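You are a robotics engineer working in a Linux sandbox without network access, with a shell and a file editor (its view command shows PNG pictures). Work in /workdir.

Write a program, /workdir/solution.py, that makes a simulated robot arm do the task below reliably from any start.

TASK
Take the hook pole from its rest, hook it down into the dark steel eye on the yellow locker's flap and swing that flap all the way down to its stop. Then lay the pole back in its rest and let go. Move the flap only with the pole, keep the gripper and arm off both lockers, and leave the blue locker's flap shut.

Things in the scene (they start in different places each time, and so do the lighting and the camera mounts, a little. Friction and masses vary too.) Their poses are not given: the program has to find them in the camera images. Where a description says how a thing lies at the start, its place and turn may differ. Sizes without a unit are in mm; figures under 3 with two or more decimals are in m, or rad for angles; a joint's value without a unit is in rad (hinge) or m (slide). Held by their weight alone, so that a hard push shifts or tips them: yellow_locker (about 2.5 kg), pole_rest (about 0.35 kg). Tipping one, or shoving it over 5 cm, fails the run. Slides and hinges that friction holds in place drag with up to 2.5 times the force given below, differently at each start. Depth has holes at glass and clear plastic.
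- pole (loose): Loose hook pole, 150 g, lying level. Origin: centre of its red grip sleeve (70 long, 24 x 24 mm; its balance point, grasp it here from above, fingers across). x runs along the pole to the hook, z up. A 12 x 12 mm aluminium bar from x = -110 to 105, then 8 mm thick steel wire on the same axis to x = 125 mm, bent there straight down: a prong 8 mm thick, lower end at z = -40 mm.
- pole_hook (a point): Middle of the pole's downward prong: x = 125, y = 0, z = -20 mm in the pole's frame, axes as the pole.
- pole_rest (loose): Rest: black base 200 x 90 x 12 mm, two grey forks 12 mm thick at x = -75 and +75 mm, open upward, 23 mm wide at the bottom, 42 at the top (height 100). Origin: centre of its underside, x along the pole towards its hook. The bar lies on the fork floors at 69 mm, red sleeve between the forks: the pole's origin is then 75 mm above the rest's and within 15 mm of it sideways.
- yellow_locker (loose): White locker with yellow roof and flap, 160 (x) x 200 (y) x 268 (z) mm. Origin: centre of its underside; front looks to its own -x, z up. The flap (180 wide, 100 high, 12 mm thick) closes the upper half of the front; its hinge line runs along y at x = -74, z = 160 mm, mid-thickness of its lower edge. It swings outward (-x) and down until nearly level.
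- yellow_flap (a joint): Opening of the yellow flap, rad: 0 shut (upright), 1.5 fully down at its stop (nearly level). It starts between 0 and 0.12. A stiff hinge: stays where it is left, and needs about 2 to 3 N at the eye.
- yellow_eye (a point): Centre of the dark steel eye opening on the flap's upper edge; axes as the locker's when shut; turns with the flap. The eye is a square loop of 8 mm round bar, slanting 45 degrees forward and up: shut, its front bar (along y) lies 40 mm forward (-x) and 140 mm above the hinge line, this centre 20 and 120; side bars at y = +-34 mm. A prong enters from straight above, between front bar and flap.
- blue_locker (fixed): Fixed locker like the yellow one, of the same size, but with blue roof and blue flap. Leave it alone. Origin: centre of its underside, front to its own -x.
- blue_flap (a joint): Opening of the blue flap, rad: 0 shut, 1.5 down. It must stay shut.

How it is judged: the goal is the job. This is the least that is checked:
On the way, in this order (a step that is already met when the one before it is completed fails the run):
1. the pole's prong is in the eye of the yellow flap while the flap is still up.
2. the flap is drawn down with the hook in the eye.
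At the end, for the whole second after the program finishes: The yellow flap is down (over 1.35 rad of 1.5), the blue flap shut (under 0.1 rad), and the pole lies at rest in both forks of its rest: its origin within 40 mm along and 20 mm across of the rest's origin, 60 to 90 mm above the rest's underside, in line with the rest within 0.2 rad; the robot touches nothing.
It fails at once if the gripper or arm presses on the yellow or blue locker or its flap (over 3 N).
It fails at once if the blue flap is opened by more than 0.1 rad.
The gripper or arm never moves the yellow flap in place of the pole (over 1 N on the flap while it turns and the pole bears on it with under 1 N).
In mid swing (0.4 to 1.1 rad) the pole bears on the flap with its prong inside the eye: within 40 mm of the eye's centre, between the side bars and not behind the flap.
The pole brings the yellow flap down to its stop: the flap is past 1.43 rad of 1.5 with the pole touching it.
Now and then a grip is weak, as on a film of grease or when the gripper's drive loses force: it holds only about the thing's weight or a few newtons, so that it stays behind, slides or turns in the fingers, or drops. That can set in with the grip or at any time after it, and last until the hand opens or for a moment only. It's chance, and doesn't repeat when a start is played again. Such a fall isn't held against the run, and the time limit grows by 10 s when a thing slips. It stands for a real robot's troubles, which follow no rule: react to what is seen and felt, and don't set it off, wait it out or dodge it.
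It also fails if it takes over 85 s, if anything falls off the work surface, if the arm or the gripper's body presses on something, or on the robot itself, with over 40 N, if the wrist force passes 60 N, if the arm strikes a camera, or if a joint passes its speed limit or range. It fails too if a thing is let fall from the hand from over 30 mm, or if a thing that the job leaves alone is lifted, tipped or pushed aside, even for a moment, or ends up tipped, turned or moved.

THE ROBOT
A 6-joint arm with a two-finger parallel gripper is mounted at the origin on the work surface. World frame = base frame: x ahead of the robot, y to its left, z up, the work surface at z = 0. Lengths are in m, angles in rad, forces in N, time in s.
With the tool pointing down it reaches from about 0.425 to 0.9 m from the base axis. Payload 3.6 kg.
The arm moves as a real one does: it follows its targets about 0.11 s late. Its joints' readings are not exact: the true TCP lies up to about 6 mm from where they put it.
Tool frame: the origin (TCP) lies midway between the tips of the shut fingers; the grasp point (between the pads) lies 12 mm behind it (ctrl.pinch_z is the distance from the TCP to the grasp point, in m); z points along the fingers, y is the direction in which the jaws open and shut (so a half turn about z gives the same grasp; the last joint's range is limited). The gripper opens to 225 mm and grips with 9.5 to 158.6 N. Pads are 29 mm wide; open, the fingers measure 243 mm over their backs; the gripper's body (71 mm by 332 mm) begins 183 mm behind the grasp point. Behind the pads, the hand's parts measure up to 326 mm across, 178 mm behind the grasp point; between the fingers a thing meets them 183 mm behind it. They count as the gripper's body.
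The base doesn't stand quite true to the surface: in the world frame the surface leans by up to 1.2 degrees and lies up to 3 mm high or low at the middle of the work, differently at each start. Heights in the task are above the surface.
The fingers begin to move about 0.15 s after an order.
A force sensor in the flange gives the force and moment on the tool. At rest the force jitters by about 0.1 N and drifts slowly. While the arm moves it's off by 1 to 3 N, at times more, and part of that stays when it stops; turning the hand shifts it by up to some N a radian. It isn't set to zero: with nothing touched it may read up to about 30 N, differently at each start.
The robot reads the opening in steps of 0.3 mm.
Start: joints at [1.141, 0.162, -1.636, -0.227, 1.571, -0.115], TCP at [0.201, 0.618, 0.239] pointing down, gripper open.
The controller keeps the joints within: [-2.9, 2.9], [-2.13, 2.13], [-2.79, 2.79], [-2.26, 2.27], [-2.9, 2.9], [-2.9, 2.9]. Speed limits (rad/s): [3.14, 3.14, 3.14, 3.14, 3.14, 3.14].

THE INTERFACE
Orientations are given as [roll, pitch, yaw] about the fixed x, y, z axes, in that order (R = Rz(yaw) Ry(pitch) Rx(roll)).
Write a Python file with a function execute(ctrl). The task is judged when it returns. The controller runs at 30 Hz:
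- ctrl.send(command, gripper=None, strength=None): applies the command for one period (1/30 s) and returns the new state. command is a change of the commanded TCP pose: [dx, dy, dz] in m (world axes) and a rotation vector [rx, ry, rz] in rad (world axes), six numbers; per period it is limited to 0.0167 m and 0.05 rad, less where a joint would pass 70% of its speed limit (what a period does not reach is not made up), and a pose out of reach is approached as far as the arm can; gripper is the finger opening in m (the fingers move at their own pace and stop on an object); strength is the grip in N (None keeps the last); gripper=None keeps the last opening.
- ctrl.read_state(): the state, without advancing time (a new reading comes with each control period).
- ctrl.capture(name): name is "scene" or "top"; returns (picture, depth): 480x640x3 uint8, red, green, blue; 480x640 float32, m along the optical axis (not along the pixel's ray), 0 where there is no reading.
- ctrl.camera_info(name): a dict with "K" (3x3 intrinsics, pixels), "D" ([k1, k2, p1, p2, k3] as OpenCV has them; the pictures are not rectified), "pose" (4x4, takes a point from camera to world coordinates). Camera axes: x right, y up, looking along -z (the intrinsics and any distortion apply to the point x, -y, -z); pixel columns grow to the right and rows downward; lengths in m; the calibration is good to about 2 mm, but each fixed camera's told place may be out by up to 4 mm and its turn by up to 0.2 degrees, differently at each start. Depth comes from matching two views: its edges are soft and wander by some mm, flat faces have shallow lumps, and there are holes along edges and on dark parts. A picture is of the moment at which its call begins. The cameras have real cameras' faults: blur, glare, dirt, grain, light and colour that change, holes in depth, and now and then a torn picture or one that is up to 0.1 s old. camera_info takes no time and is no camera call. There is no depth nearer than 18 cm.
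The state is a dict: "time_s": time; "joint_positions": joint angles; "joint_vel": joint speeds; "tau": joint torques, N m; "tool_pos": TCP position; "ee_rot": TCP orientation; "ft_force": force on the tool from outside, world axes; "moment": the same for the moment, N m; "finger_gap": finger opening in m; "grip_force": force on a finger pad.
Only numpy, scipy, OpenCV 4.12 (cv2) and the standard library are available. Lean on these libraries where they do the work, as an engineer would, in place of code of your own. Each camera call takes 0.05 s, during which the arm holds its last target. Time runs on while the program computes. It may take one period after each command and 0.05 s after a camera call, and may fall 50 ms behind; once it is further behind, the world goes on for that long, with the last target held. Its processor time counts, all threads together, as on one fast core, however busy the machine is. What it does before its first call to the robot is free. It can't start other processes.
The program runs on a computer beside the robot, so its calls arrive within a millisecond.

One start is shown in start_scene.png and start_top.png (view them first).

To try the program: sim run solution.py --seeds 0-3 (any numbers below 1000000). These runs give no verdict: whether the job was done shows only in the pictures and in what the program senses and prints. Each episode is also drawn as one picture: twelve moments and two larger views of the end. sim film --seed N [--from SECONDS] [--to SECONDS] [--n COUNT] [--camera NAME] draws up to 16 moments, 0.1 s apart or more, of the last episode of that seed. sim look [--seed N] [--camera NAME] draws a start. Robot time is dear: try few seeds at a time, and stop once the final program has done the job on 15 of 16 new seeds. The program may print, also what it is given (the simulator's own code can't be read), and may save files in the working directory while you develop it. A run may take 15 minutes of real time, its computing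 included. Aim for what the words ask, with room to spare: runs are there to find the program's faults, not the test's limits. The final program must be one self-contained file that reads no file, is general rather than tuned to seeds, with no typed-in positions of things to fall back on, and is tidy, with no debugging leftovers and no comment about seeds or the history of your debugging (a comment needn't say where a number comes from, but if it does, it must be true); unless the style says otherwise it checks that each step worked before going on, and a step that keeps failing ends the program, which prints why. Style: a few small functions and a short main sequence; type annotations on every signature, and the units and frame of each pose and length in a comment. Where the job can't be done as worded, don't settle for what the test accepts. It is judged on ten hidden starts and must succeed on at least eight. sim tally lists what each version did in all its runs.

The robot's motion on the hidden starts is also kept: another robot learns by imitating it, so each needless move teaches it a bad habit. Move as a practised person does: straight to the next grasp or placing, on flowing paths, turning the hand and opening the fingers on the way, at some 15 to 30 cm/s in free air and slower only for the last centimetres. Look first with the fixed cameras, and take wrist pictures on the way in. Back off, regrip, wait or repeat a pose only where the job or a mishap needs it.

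View /workdir/start_scene.png

View /workdir/start_top.png

```bash
cd /workdir; ls -la; sim --help; sim run --help; sim look --help; sim film --help; nproc; python3 -c "import cv2,scipy,numpy;print(cv2.__version__,scipy.__version__,numpy.__version__)"; python3 -c "import matplotlib"
```

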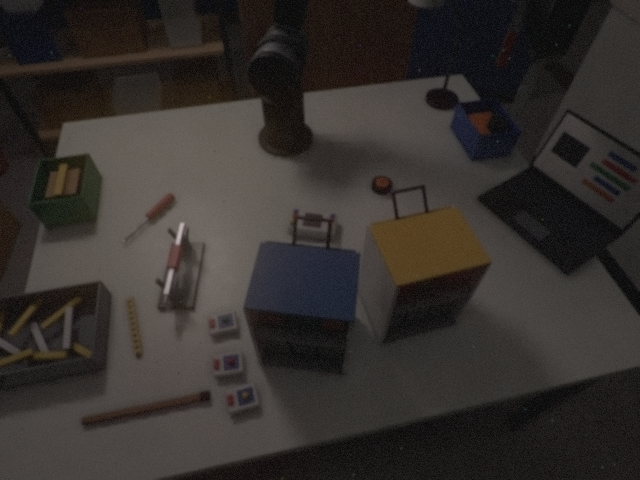

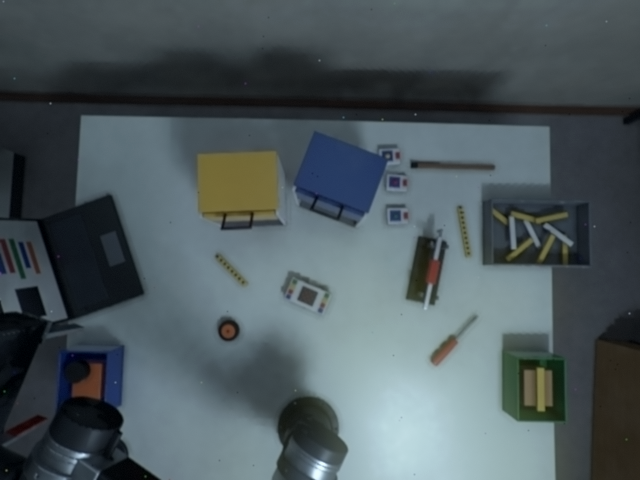

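```text
total 748
drwxr-xr-x  3 agent agent   4096 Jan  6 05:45 .
drwxr-xr-x 23 root  root    4096 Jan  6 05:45 ..
drwxr-xr-x  2 agent agent   4096 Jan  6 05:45 pics
-rw-r--r--  1 agent agent 451885 Jan  1  1970 start_scene.png
-rw-r--r--  1 agent agent 298773 Jan  1  1970 start_top.png
usage: sim [-h] {run,look,film,tally} ...

positional arguments:
  {run,look,film,tally}

options:
  -h, --help            show this help message and exit
usage: sim run [-h] [--seeds SEEDS] [--film] program

positional arguments:
  program

options:
  -h, --help     show this help message and exit
  --seeds SEEDS
  --film
usage: sim look [-h] [--seed SEED] [--camera CAMERA]

options:
  -h, --help       show this help message and exit
  --seed SEED
  --camera CAMERA
usage: sim film [-h] [--seed SEED] [--from START] [--to STOP] [--n N]
                [--camera CAMERA]

options:
  -h, --help       show this help message and exit
  --seed SEED
  --from START
  --to STOP
  --n N
  --camera CAMERA
4
4.12.0 1.16.1 2.3.5
Traceback (most recent call last):
  File "<string>", line 1, in <module>
    import matplotlib
ModuleNotFoundError: No module named 'matplotlib'
```

```bash
cd /workdir; mkdir -p data; cat > grab.py <<'E'
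import numpy as np, pickle, time, os
def execute(ctrl):
    d={'state':ctrl.read_state(),'pinch':ctrl.pinch_z}
    for n in('top','scene'):
        d[n+'_info']=ctrl.camera_info(n)
        d[n]=[ctrl.capture(n) for _ in range(4)]
    k=len(os.listdir('/workdir/data'))
    pickle.dump(d,open(f'/workdir/data/{k}.pkl','wb'))
    print(k,d['state'],d['top_info'],d['scene_info'],d['pinch'], [a for a in dir(ctrl) if a[0]!='_'])
E
sim run grab.py --seeds 0-0; ls data pics
```

```text
seed 0: ran (1.7 s)
  peaks (forces smoothed over 0.04 s; joint_speed as a share of its limit): {'wrist_N': 0.27, 'joint_speed': 0.0}
  printed:
    0 {'time_s': 0.0, 'joint_positions': array([ 1.14068948,  0.16183915, -1.63627469, -0.22642158,  1.57080404,
           -0.11533227]), 'joint_vel': array([ 6.44854003e-04, -1.40849293e-04, -1.51682890e-03, -4.02763400e-04,
           -1.39462216e-03, -3.40552276e-05]), 'tau': array([-1.49018513e-01, -6.03580032e+01,  4.58228840e+01, -1.10278817e+01,
           -4.15724915e-02,  1.39913484e-02]), 'tool_pos': array([0.2011384 , 0.61782198, 0.23804597]), 'ee_rot': array([-3.14148189e+00,  8.89100056e-04,  1.25602180e+00]), 'ft_force': array([  6.9801341 ,  13.45595582, -22.5412857 ]), 'moment': array([ 0.34099693, -0.41805443, -0.14343587]), 'grip_force': 0.0, 'finger_gap': 0.22491700000000003} {'K': array([[422.92,   0.  , 319.5 ],
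           [  0.  , 422.92, 239.5 ],
           [  0.  ,   0.  ,   1.  ]]), 'D': array([-0.05,  0.06,  0.  ,  0.  ,  0.  ]), 'pose': array([[-0.005927  ,  0.99552914, -0.09426879,  0.46138248],
           [-0.99994308, -0.00673674, -0.00827381, -0.02834169],
           [-0.00887188,  0.09421439,  0.9955124 ,  1.31333382],
           [ 0.        ,  0.        ,  0.        ,  1.        ]])} {'K': array([[429.8,   0. , 320.5],
           [  0. , 429.6, 239.9],
           [  0. ,   0. ,   1. ]]), 'D': array([-0.028 ,  0.0185,  0.    ,  0.    ,  0.    ]), 'pose': array([[ 0.18832513, -0.79202523,  0.5807148 ,  1.1447216 ],
           [ 0.98199884,  0.14309452, -0.12329734, -0.12855849],
           [ 0.0145575 ,  0.59348125,  0.80471615,  0.98546467],
           [ 0.        ,  0.        ,  0.        ,  1.        ]])} 0.0115 ['Unreachable', 'camera_info', 'capture', 'pinch_z', 'read_state', 'send']
1 run
data:
0.pkl

pics:
```

```bash
cd /workdir; sed -i 's/^    print.*/    print(k)/' grab.py; for s in 1 2 3 4 5 6 7 8 9; do sim run grab.py --seeds $s-$s | tail -2 | head -1; done; cat > mont.py <<'E'
import pickle,cv2,numpy as np
for n in('top','scene'):
    ims=[pickle.load(open(f'data/{k}.pkl','rb'))[n][0][0][...,::-1] for k in range(1,10)]
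    cv2.imwrite(f'm_{n}.png',np.vstack([np.hstack(ims[i*3:i*3+3]) for i in range(3)]))
E
python3 mont.py; sim tally
```

View /workdir/m_top.png

View /workdir/m_scene.png

```text
    1
    2
    3
    4
    5
    6
    7
    8
    9
version 1, grab.py: 1 runs, on seeds 0; peak wrist force 0 N, highest fall 0 mm, largest shift of a thing to be left alone 0 mm
version 2, grab.py: 9 runs, on seeds 1-9; peak wrist force 0 N, highest fall 0 mm, largest shift of a thing to be left alone 0 mm
The program as it stands hasn't run.
```

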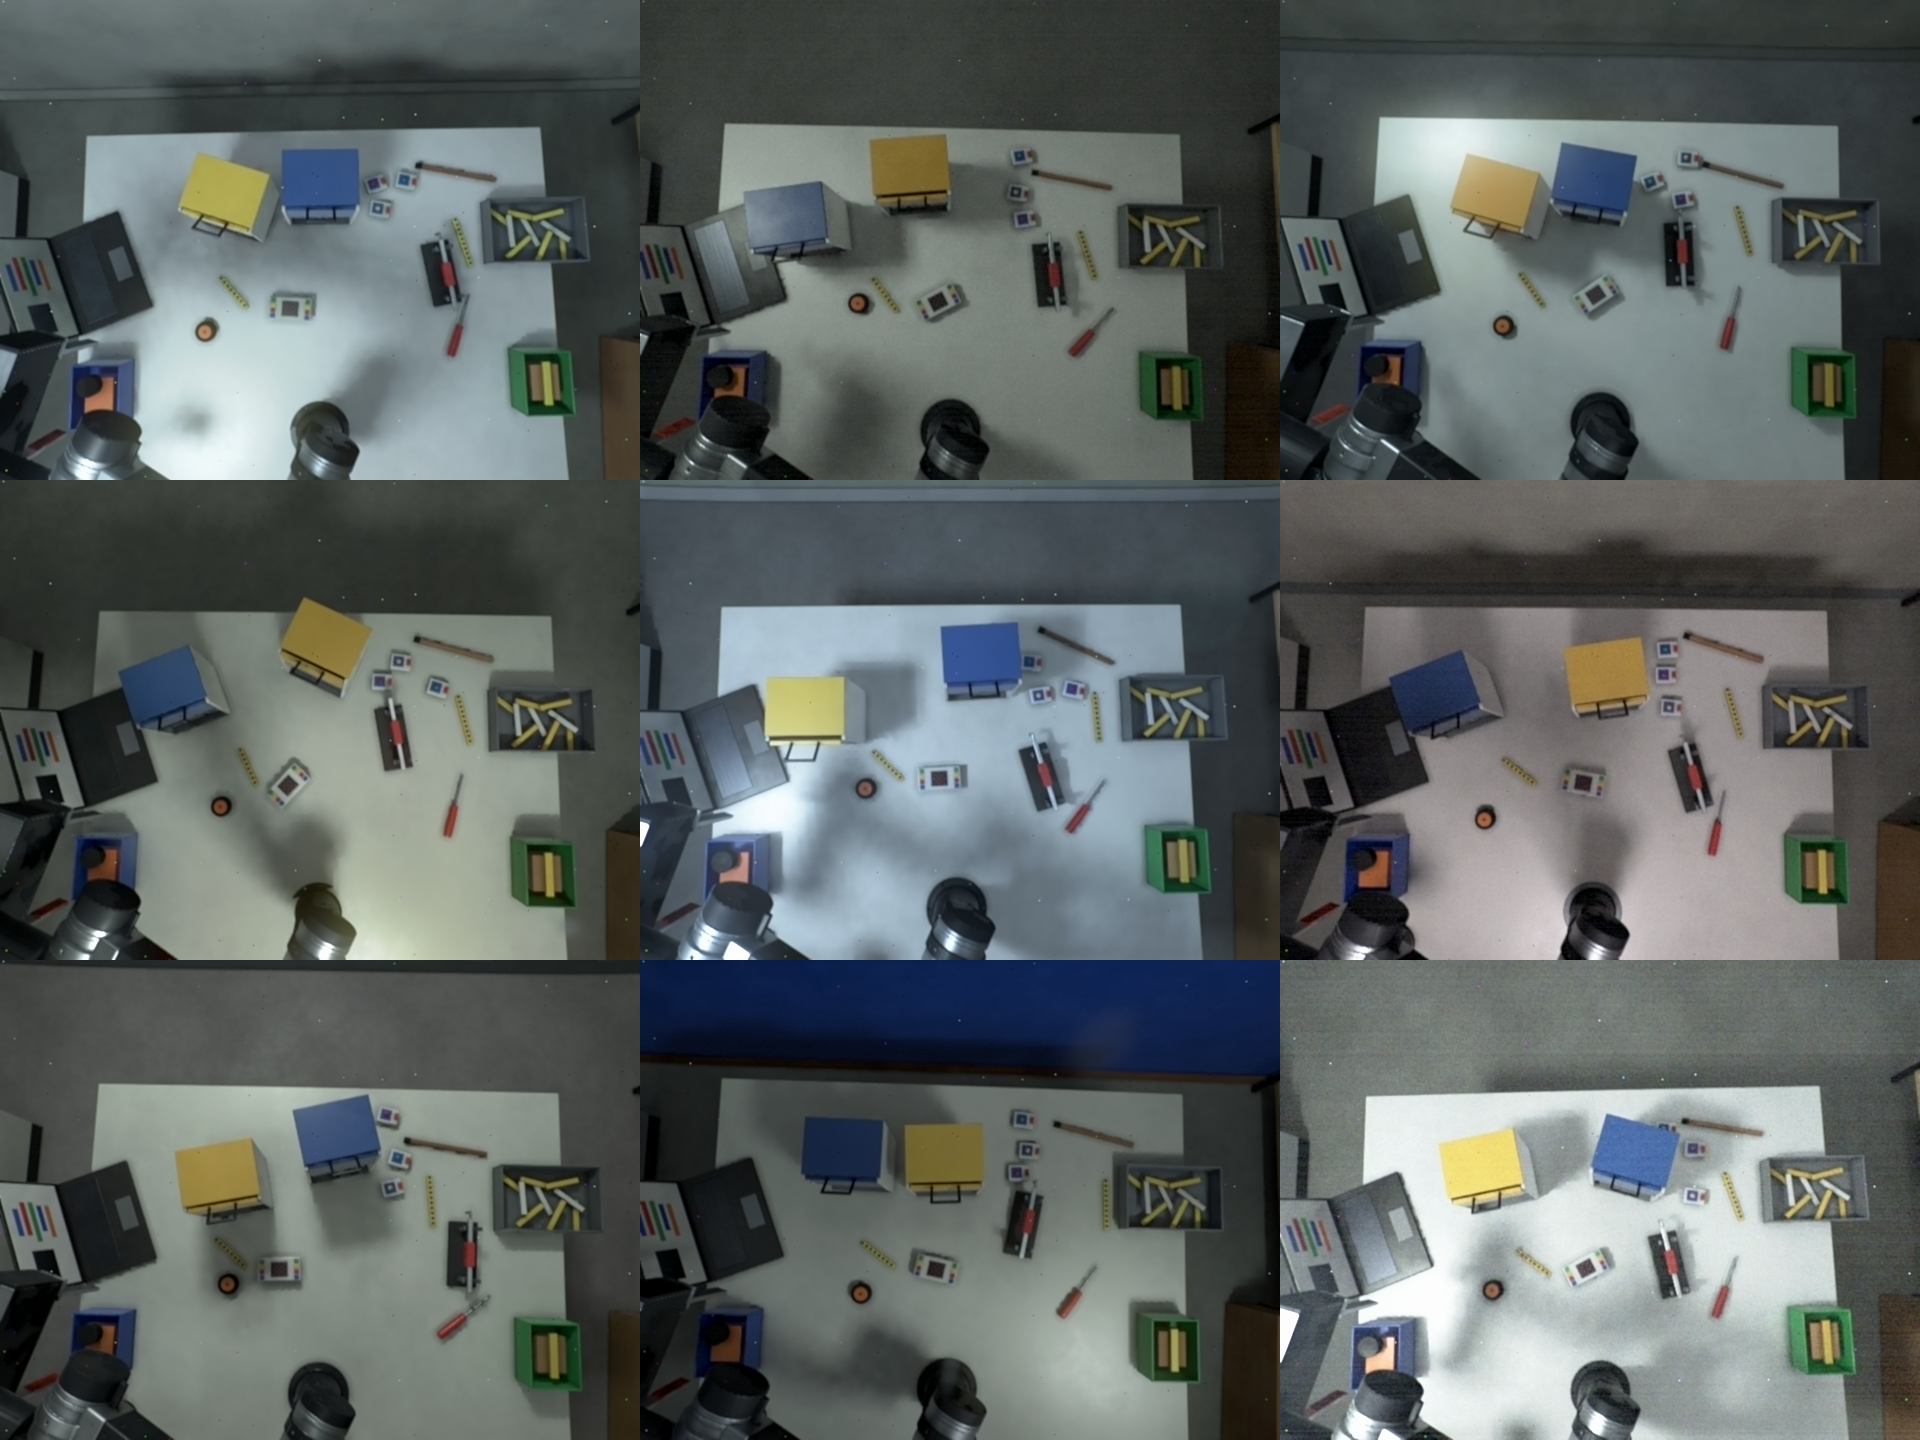

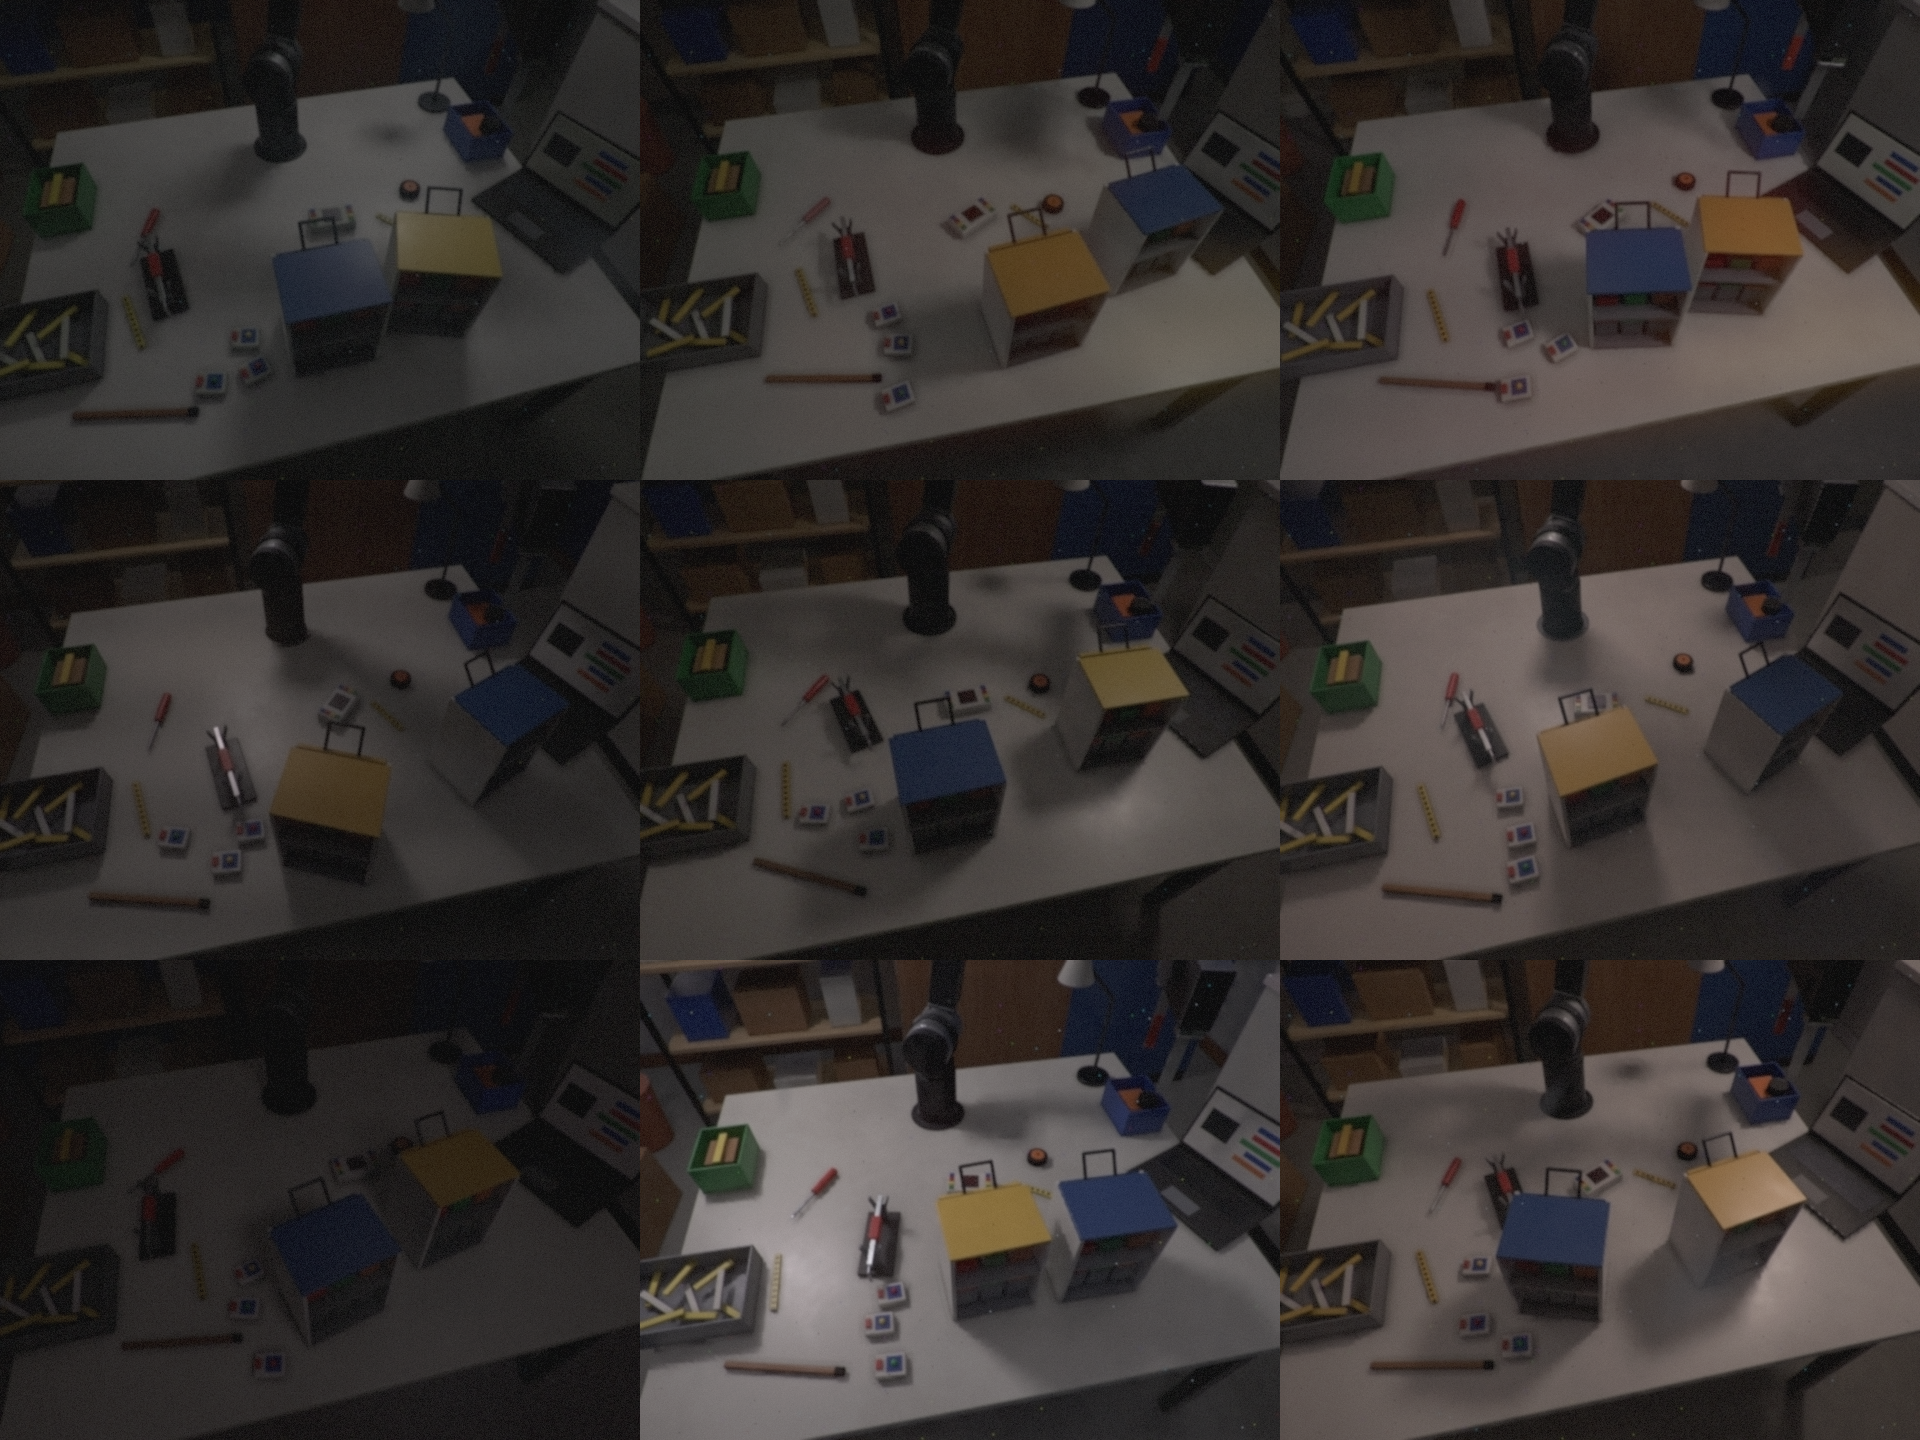

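```bash
cd /workdir; cat > util.py <<'E'
import pickle,cv2,numpy as np
def load(k): return pickle.load(open(f'data/{k}.pkl','rb'))
def rays(info):
    u,v=np.meshgrid(np.arange(640.),np.arange(480.))
    n=cv2.undistortPoints(np.stack([u,v],-1).reshape(-1,1,2),info['K'],info['D']).reshape(480,640,2)
    return np.stack([n[...,0],-n[...,1],-np.ones((480,640))],-1)@info['pose'][:3,:3].T
def cloud(info,d):
    P=rays(info)*d[...,None]+info['pose'][:3,3]; P[d==0]=np.nan; return P
def cm(z,a,b):
    c=cv2.applyColorMap(np.clip(np.nan_to_num((z-a)/(b-a))*255,0,255).astype(np.uint8),cv2.COLORMAP_TURBO); c[np.isnan(z)]=0; return c
E
cat > z.py <<'E'
from util import *
rows=[]
for k,(x0,y0),(x1,y1) in[(0,(185,135),(375,215)),(4,(265,105),(340,195)),(5,(110,180),(350,230))]:
    d=load(k);im,dp=d['top'][0];P=cloud(d['top_info'],dp)
    f=lambda a,x,y:cv2.resize(a[y:y+115,x:x+115],None,fx=4,fy=4,interpolation=cv2.INTER_NEAREST)
    rows.append(np.hstack([f(im[...,::-1],x0,y0),f(cm(P[...,2],.15,.32),x0,y0),f(im[...,::-1],x1,y1),f(cm(P[...,2],-.02,.12),x1,y1)]))
cv2.imwrite('z.png',np.vstack(rows))
d=load(0)
r=[]
for n in('top','scene'):
  a=cloud(d[n+'_info'],d[n][0][1]);b=cloud(d[n+'_info'],d[n][3][1])
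  r.append(np.hstack([cm(a[...,2],-.03,.03),cm(a[...,2]-b[...,2],-.01,.01),cm(a[...,2],0,.32)]))
cv2.imwrite('z2.png',np.vstack(r))
E
python3 z.py
```

View /workdir/z.png

View /workdir/z2.png

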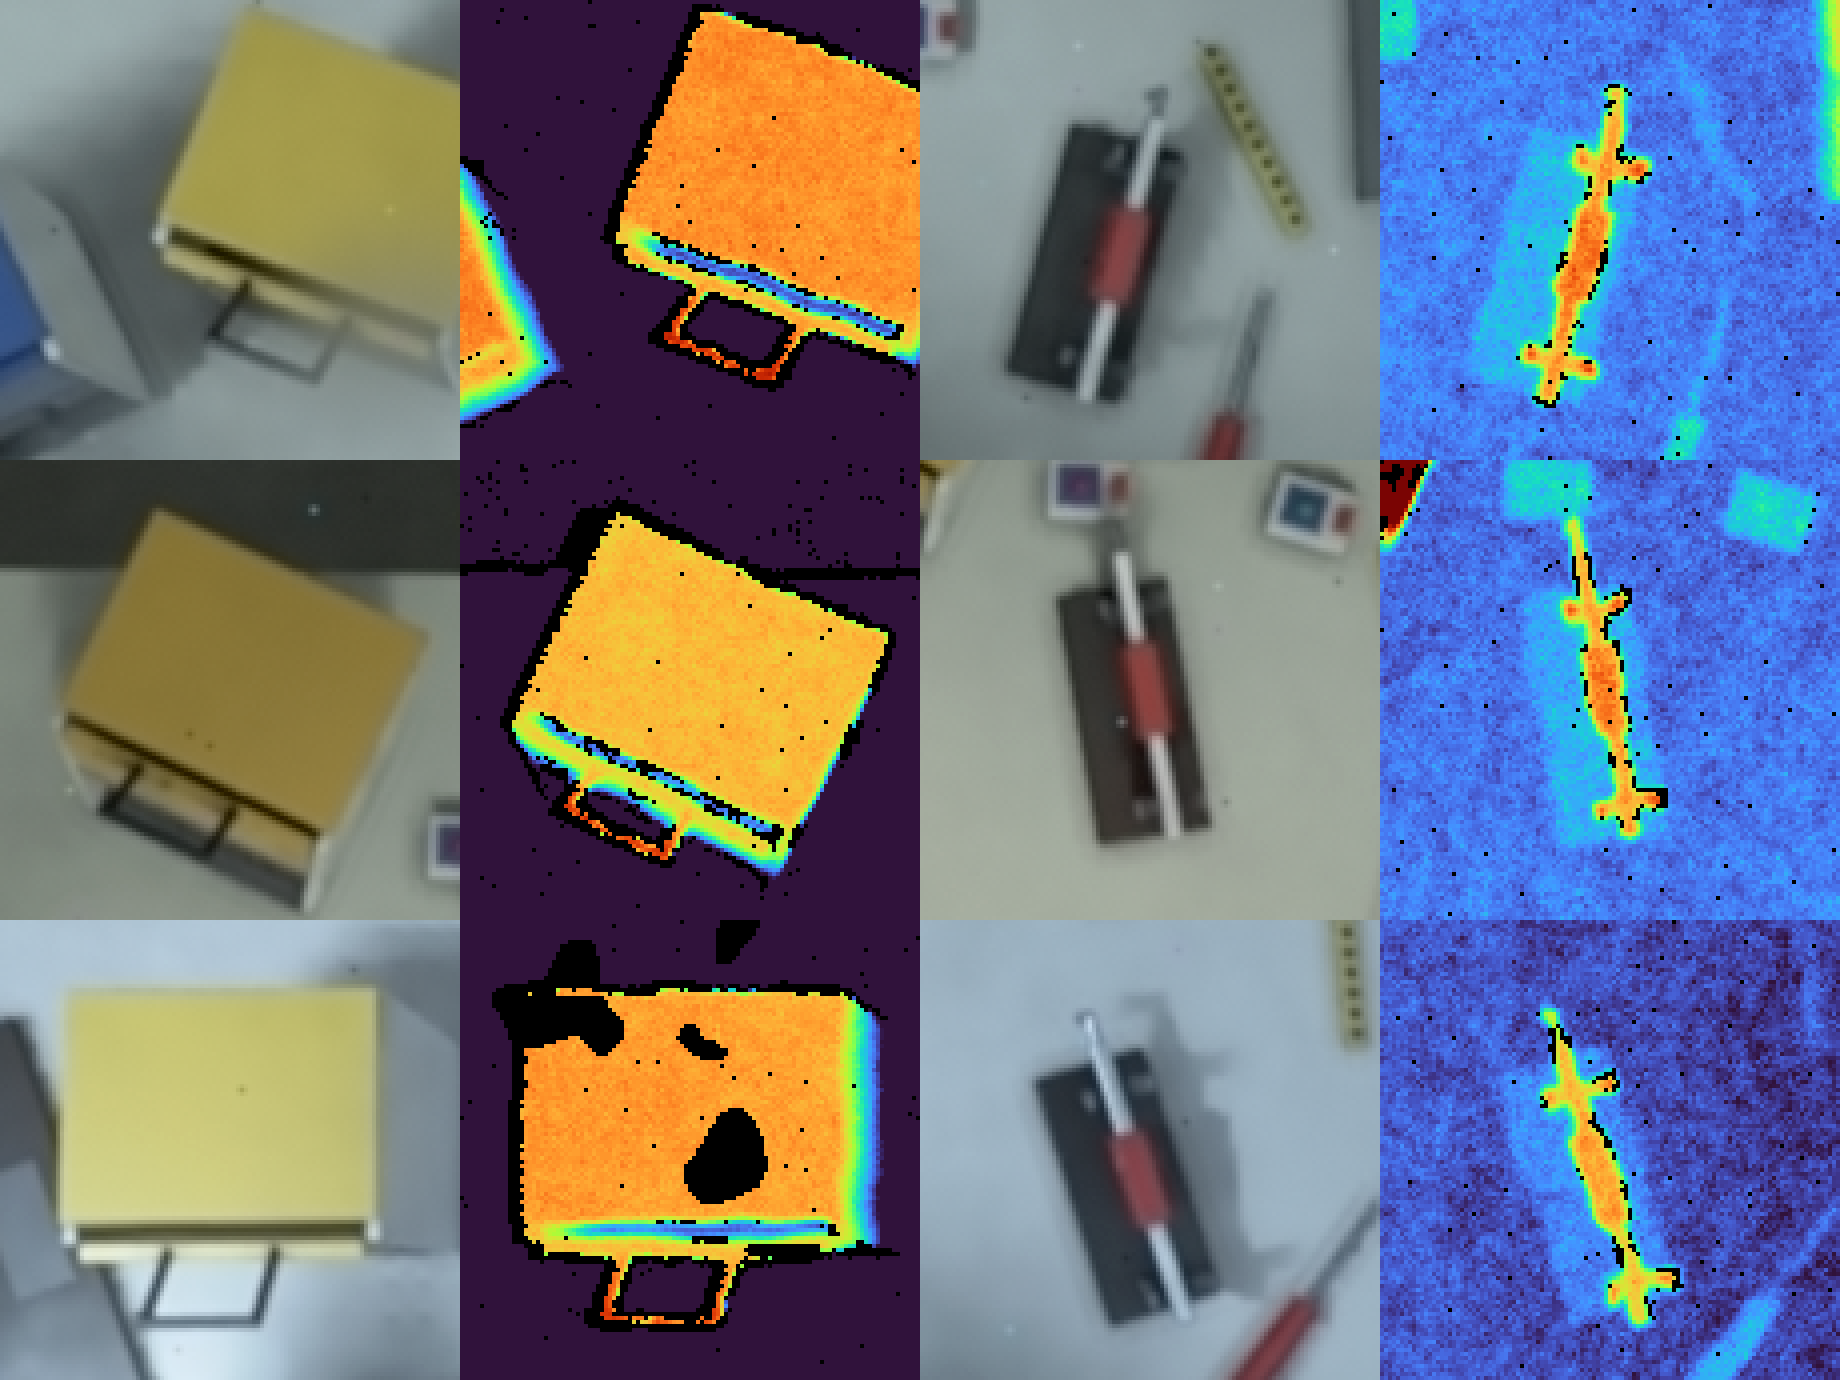

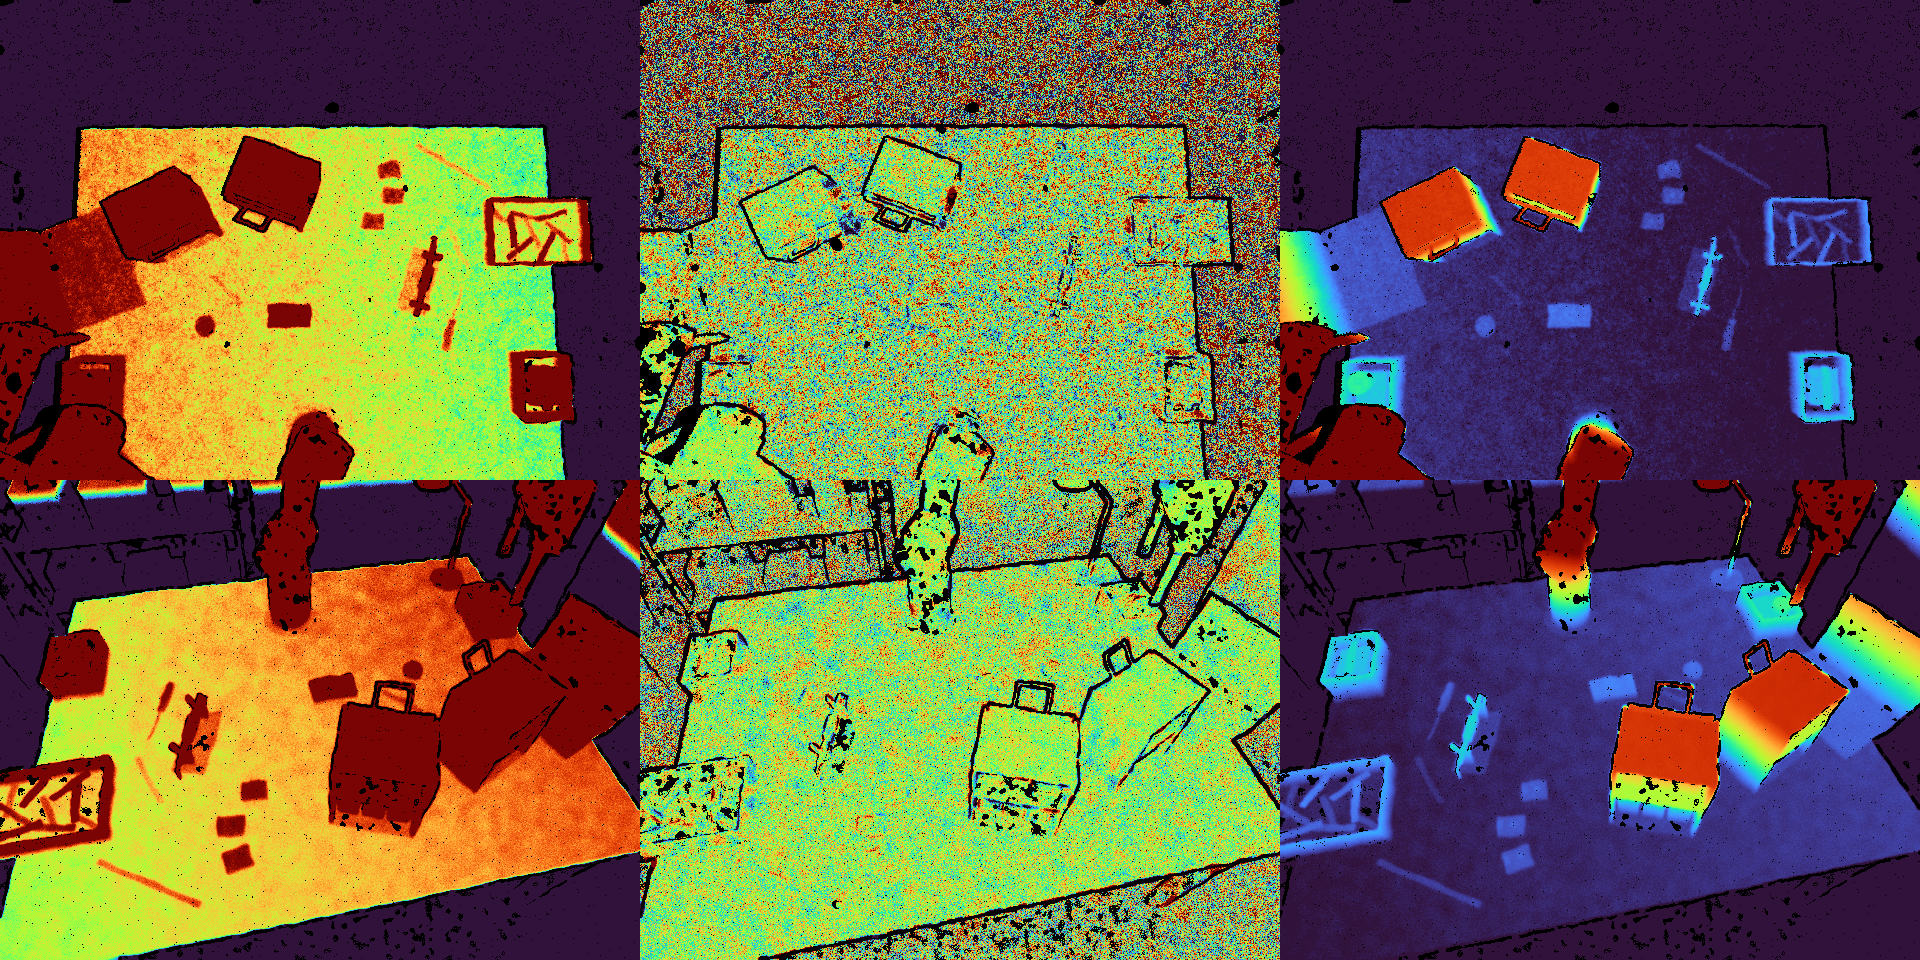

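```bash
cd /workdir; cat > p1.py <<'E'
from util import *
from scipy.optimize import least_squares
from scipy.spatial.transform import Rotation as Rot
np.set_printoptions(precision=4,suppress=True,linewidth=170)
def plane(P):
    p=P[::5,::5].reshape(-1,3); p=p[(abs(p[:,2])<.04)&(abs(p[:,0]-.5)<.35)&(abs(p[:,1])<.5)]
    A=np.c_[p[:,:2]-[.5,0],np.ones(len(p))]
    return least_squares(lambda c:A@c-p[:,2],np.zeros(3),loss='cauchy',f_scale=.003).x
rows=[]
for k in range(10):
    d=load(k); row=[]
    for n in('top','scene'):
        info=d[n+'_info']; im=np.mean([f[0] for f in d[n][:2]],0).astype(np.uint8); dp=d[n][0][1]
        P=cloud(info,dp); c=plane(P)
        h=P[...,2]-(P[...,:2]-[.5,0])@c[:2]-c[2]
        hsv=cv2.cvtColor(cv2.GaussianBlur(im,(3,3),0),cv2.COLOR_RGB2HSV)
        y=(hsv[...,0]>8)&(hsv[...,0]<40)&(hsv[...,1]>50)&(abs(h-.268)<.012)
        nl,l,st,_=cv2.connectedComponentsWithStats(cv2.morphologyEx(y.astype(np.uint8),cv2.MORPH_OPEN,np.ones((3,3))))
        m=l==1+st[1:,4].argmax()
        r=cv2.minAreaRect(P[m][:,:2].astype(np.float32))
        red=((hsv[...,0]<10)|(hsv[...,0]>165))&(hsv[...,1]>70)&(abs(h-.08)<.02)&(P[...,0]>.35)&(P[...,0]<.8)&(abs(P[...,1])<.48)
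        print(k,n[:3],c,'roof',np.r_[r[0],r[1],r[2]],'h %.4f'%np.median(h[m]),np.median(hsv[m],0),'red',red.sum(),np.median(P[red][:,:2],0),'%.4f'%np.median(h[red]),np.median(hsv[red],0))
E
python3 p1.py
```

```text
0 top [0.0003 0.0116 0.0054] roof [ 0.7226  0.0997  0.2022  0.1483 69.4696] h 0.2671 [ 27. 135. 159.] red 183 [ 0.4636 -0.3246] 0.0831 [179. 113. 118.]
0 sce [-0.0053  0.0133  0.012 ] roof [ 0.7089  0.1007  0.1971  0.167  68.9038] h 0.2669 [ 21. 127. 116.] red 244 [ 0.4605 -0.3225] 0.0838 [  1.  136.5  79. ]
1 top [-0.0165  0.0026 -0.0026] roof [ 0.6886  0.2434  0.2042  0.1664 71.0133] h 0.2676 [ 28. 135. 175.] red 175 [ 0.4707 -0.3853] 0.0837 [178. 127. 113.]
1 sce [-0.0153  0.0012  0.0012] roof [ 0.6989  0.2343  0.2032  0.1554 71.2397] h 0.2662 [22. 99. 83.] red 254 [ 0.4766 -0.3889] 0.0858 [  0.5 133.   48. ]
2 top [0.0065 0.0132 0.0022] roof [0.7555 0.1173 0.1455 0.197  5.9935] h 0.2672 [ 22. 158. 126.] red 215 [ 0.4811 -0.3012] 0.0827 [  2. 143.  80.]
2 sce [ 0.0045  0.0179 -0.0049] roof [0.7386 0.1193 0.1684 0.204  5.0027] h 0.2680 [ 17. 158.  87.] red 225 [ 0.478  -0.2976] 0.0854 [  1. 132.  60.]
3 top [ 0.0198  0.0027 -0.0005] roof [ 0.6539  0.2827  0.2011  0.1587 74.9084] h 0.2672 [ 21. 116. 174.] red 184 [ 0.5282 -0.2325] 0.0829 [179. 136.  91.]
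3 sce [ 0.0207  0.0045 -0.0057] roof [ 0.6549  0.2855  0.2038  0.158  75.7079] h 0.2676 [ 15. 161. 116.] red 507 [0.6873 0.0818] 0.0819 [  2. 112.  53.]
4 top [-0.0124 -0.004  -0.0007] roof [ 0.785  -0.0132  0.2013  0.1497 65.9679] h 0.2677 [ 23. 149. 141.] red 181 [ 0.5509 -0.2245] 0.0826 [  1. 134. 126.]
4 sce [-0.0131 -0.0028  0.0061] roof [ 0.7761 -0.0072  0.1997  0.1638 65.0273] h 0.2673 [ 17. 129.  67.] red 161 [ 0.555  -0.2248] 0.0848 [ 0. 84. 74.]
5 top [-0.001   0.0173 -0.0036] roof [0.5914 0.3759 0.1435 0.2046 0.2601] h 0.2681 [ 29.  99. 200.] red 181 [ 0.4025 -0.2637] 0.0848 [175. 108. 122.]
5 sce [-0.0029  0.0162 -0.0007] roof [ 0.578   0.3747  0.2072  0.1722 89.9382] h 0.2678 [ 20. 121.  98.] red 293 [ 0.4208 -0.2633] 0.0845 [  1. 139.  51.]
6 top [-0.014  -0.0009  0.004 ] roof [ 0.6965 -0.0339  0.1465  0.199   8.4852] h 0.2678 [ 19. 152. 160.] red 202 [ 0.4184 -0.2966] 0.0836 [178. 136. 130.]
6 sce [-0.0129  0.0032  0.0049] roof [ 0.6924 -0.0346  0.1607  0.202   8.7312] h 0.2672 [ 16. 119. 115.] red 188 [ 0.4237 -0.2978] 0.0849 [  0. 112.  93.]
7 top [ 0.0116  0.0152 -0.0004] roof [ 0.616   0.263   0.1502  0.2022 11.8448] h 0.2676 [ 23. 146. 156.] red 217 [ 0.4258 -0.4319] 0.0844 [  1. 147. 111.]
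7 sce [0.0067 0.0167 0.0032] roof [ 0.6069  0.2661  0.168   0.2072 11.8265] h 0.2672 [ 18. 149.  47.] red 266 [ 0.43   -0.4278] 0.0835 [  0. 135.  34.]
8 top [-0.0057 -0.0011 -0.0006] roof [0.6806 0.0244 0.1468 0.1984 3.3167] h 0.2675 [ 24. 148. 118.] red 190 [ 0.5148 -0.227 ] 0.0833 [  1. 137.  96.]
8 sce [-0.0056 -0.0045 -0.0033] roof [0.6756 0.0241 0.1623 0.2019 2.8468] h 0.2673 [ 20. 139. 136.] red 223 [ 0.5202 -0.2267] 0.0857 [179. 118. 118.]
9 top [-0.0125 -0.0084 -0.0003] roof [ 0.6744  0.2973  0.1483  0.2065 12.2994] h 0.2673 [ 26. 128. 242.] red 174 [ 0.3977 -0.216 ] 0.0842 [  0. 108. 165.]
9 sce [-0.0127 -0.0047  0.0008] roof [ 0.6568  0.2983  0.1621  0.2077 10.2132] h 0.2673 [ 15. 102. 147.] red 199 [ 0.3945 -0.2157] 0.0829 [  1. 143.  76.]
```

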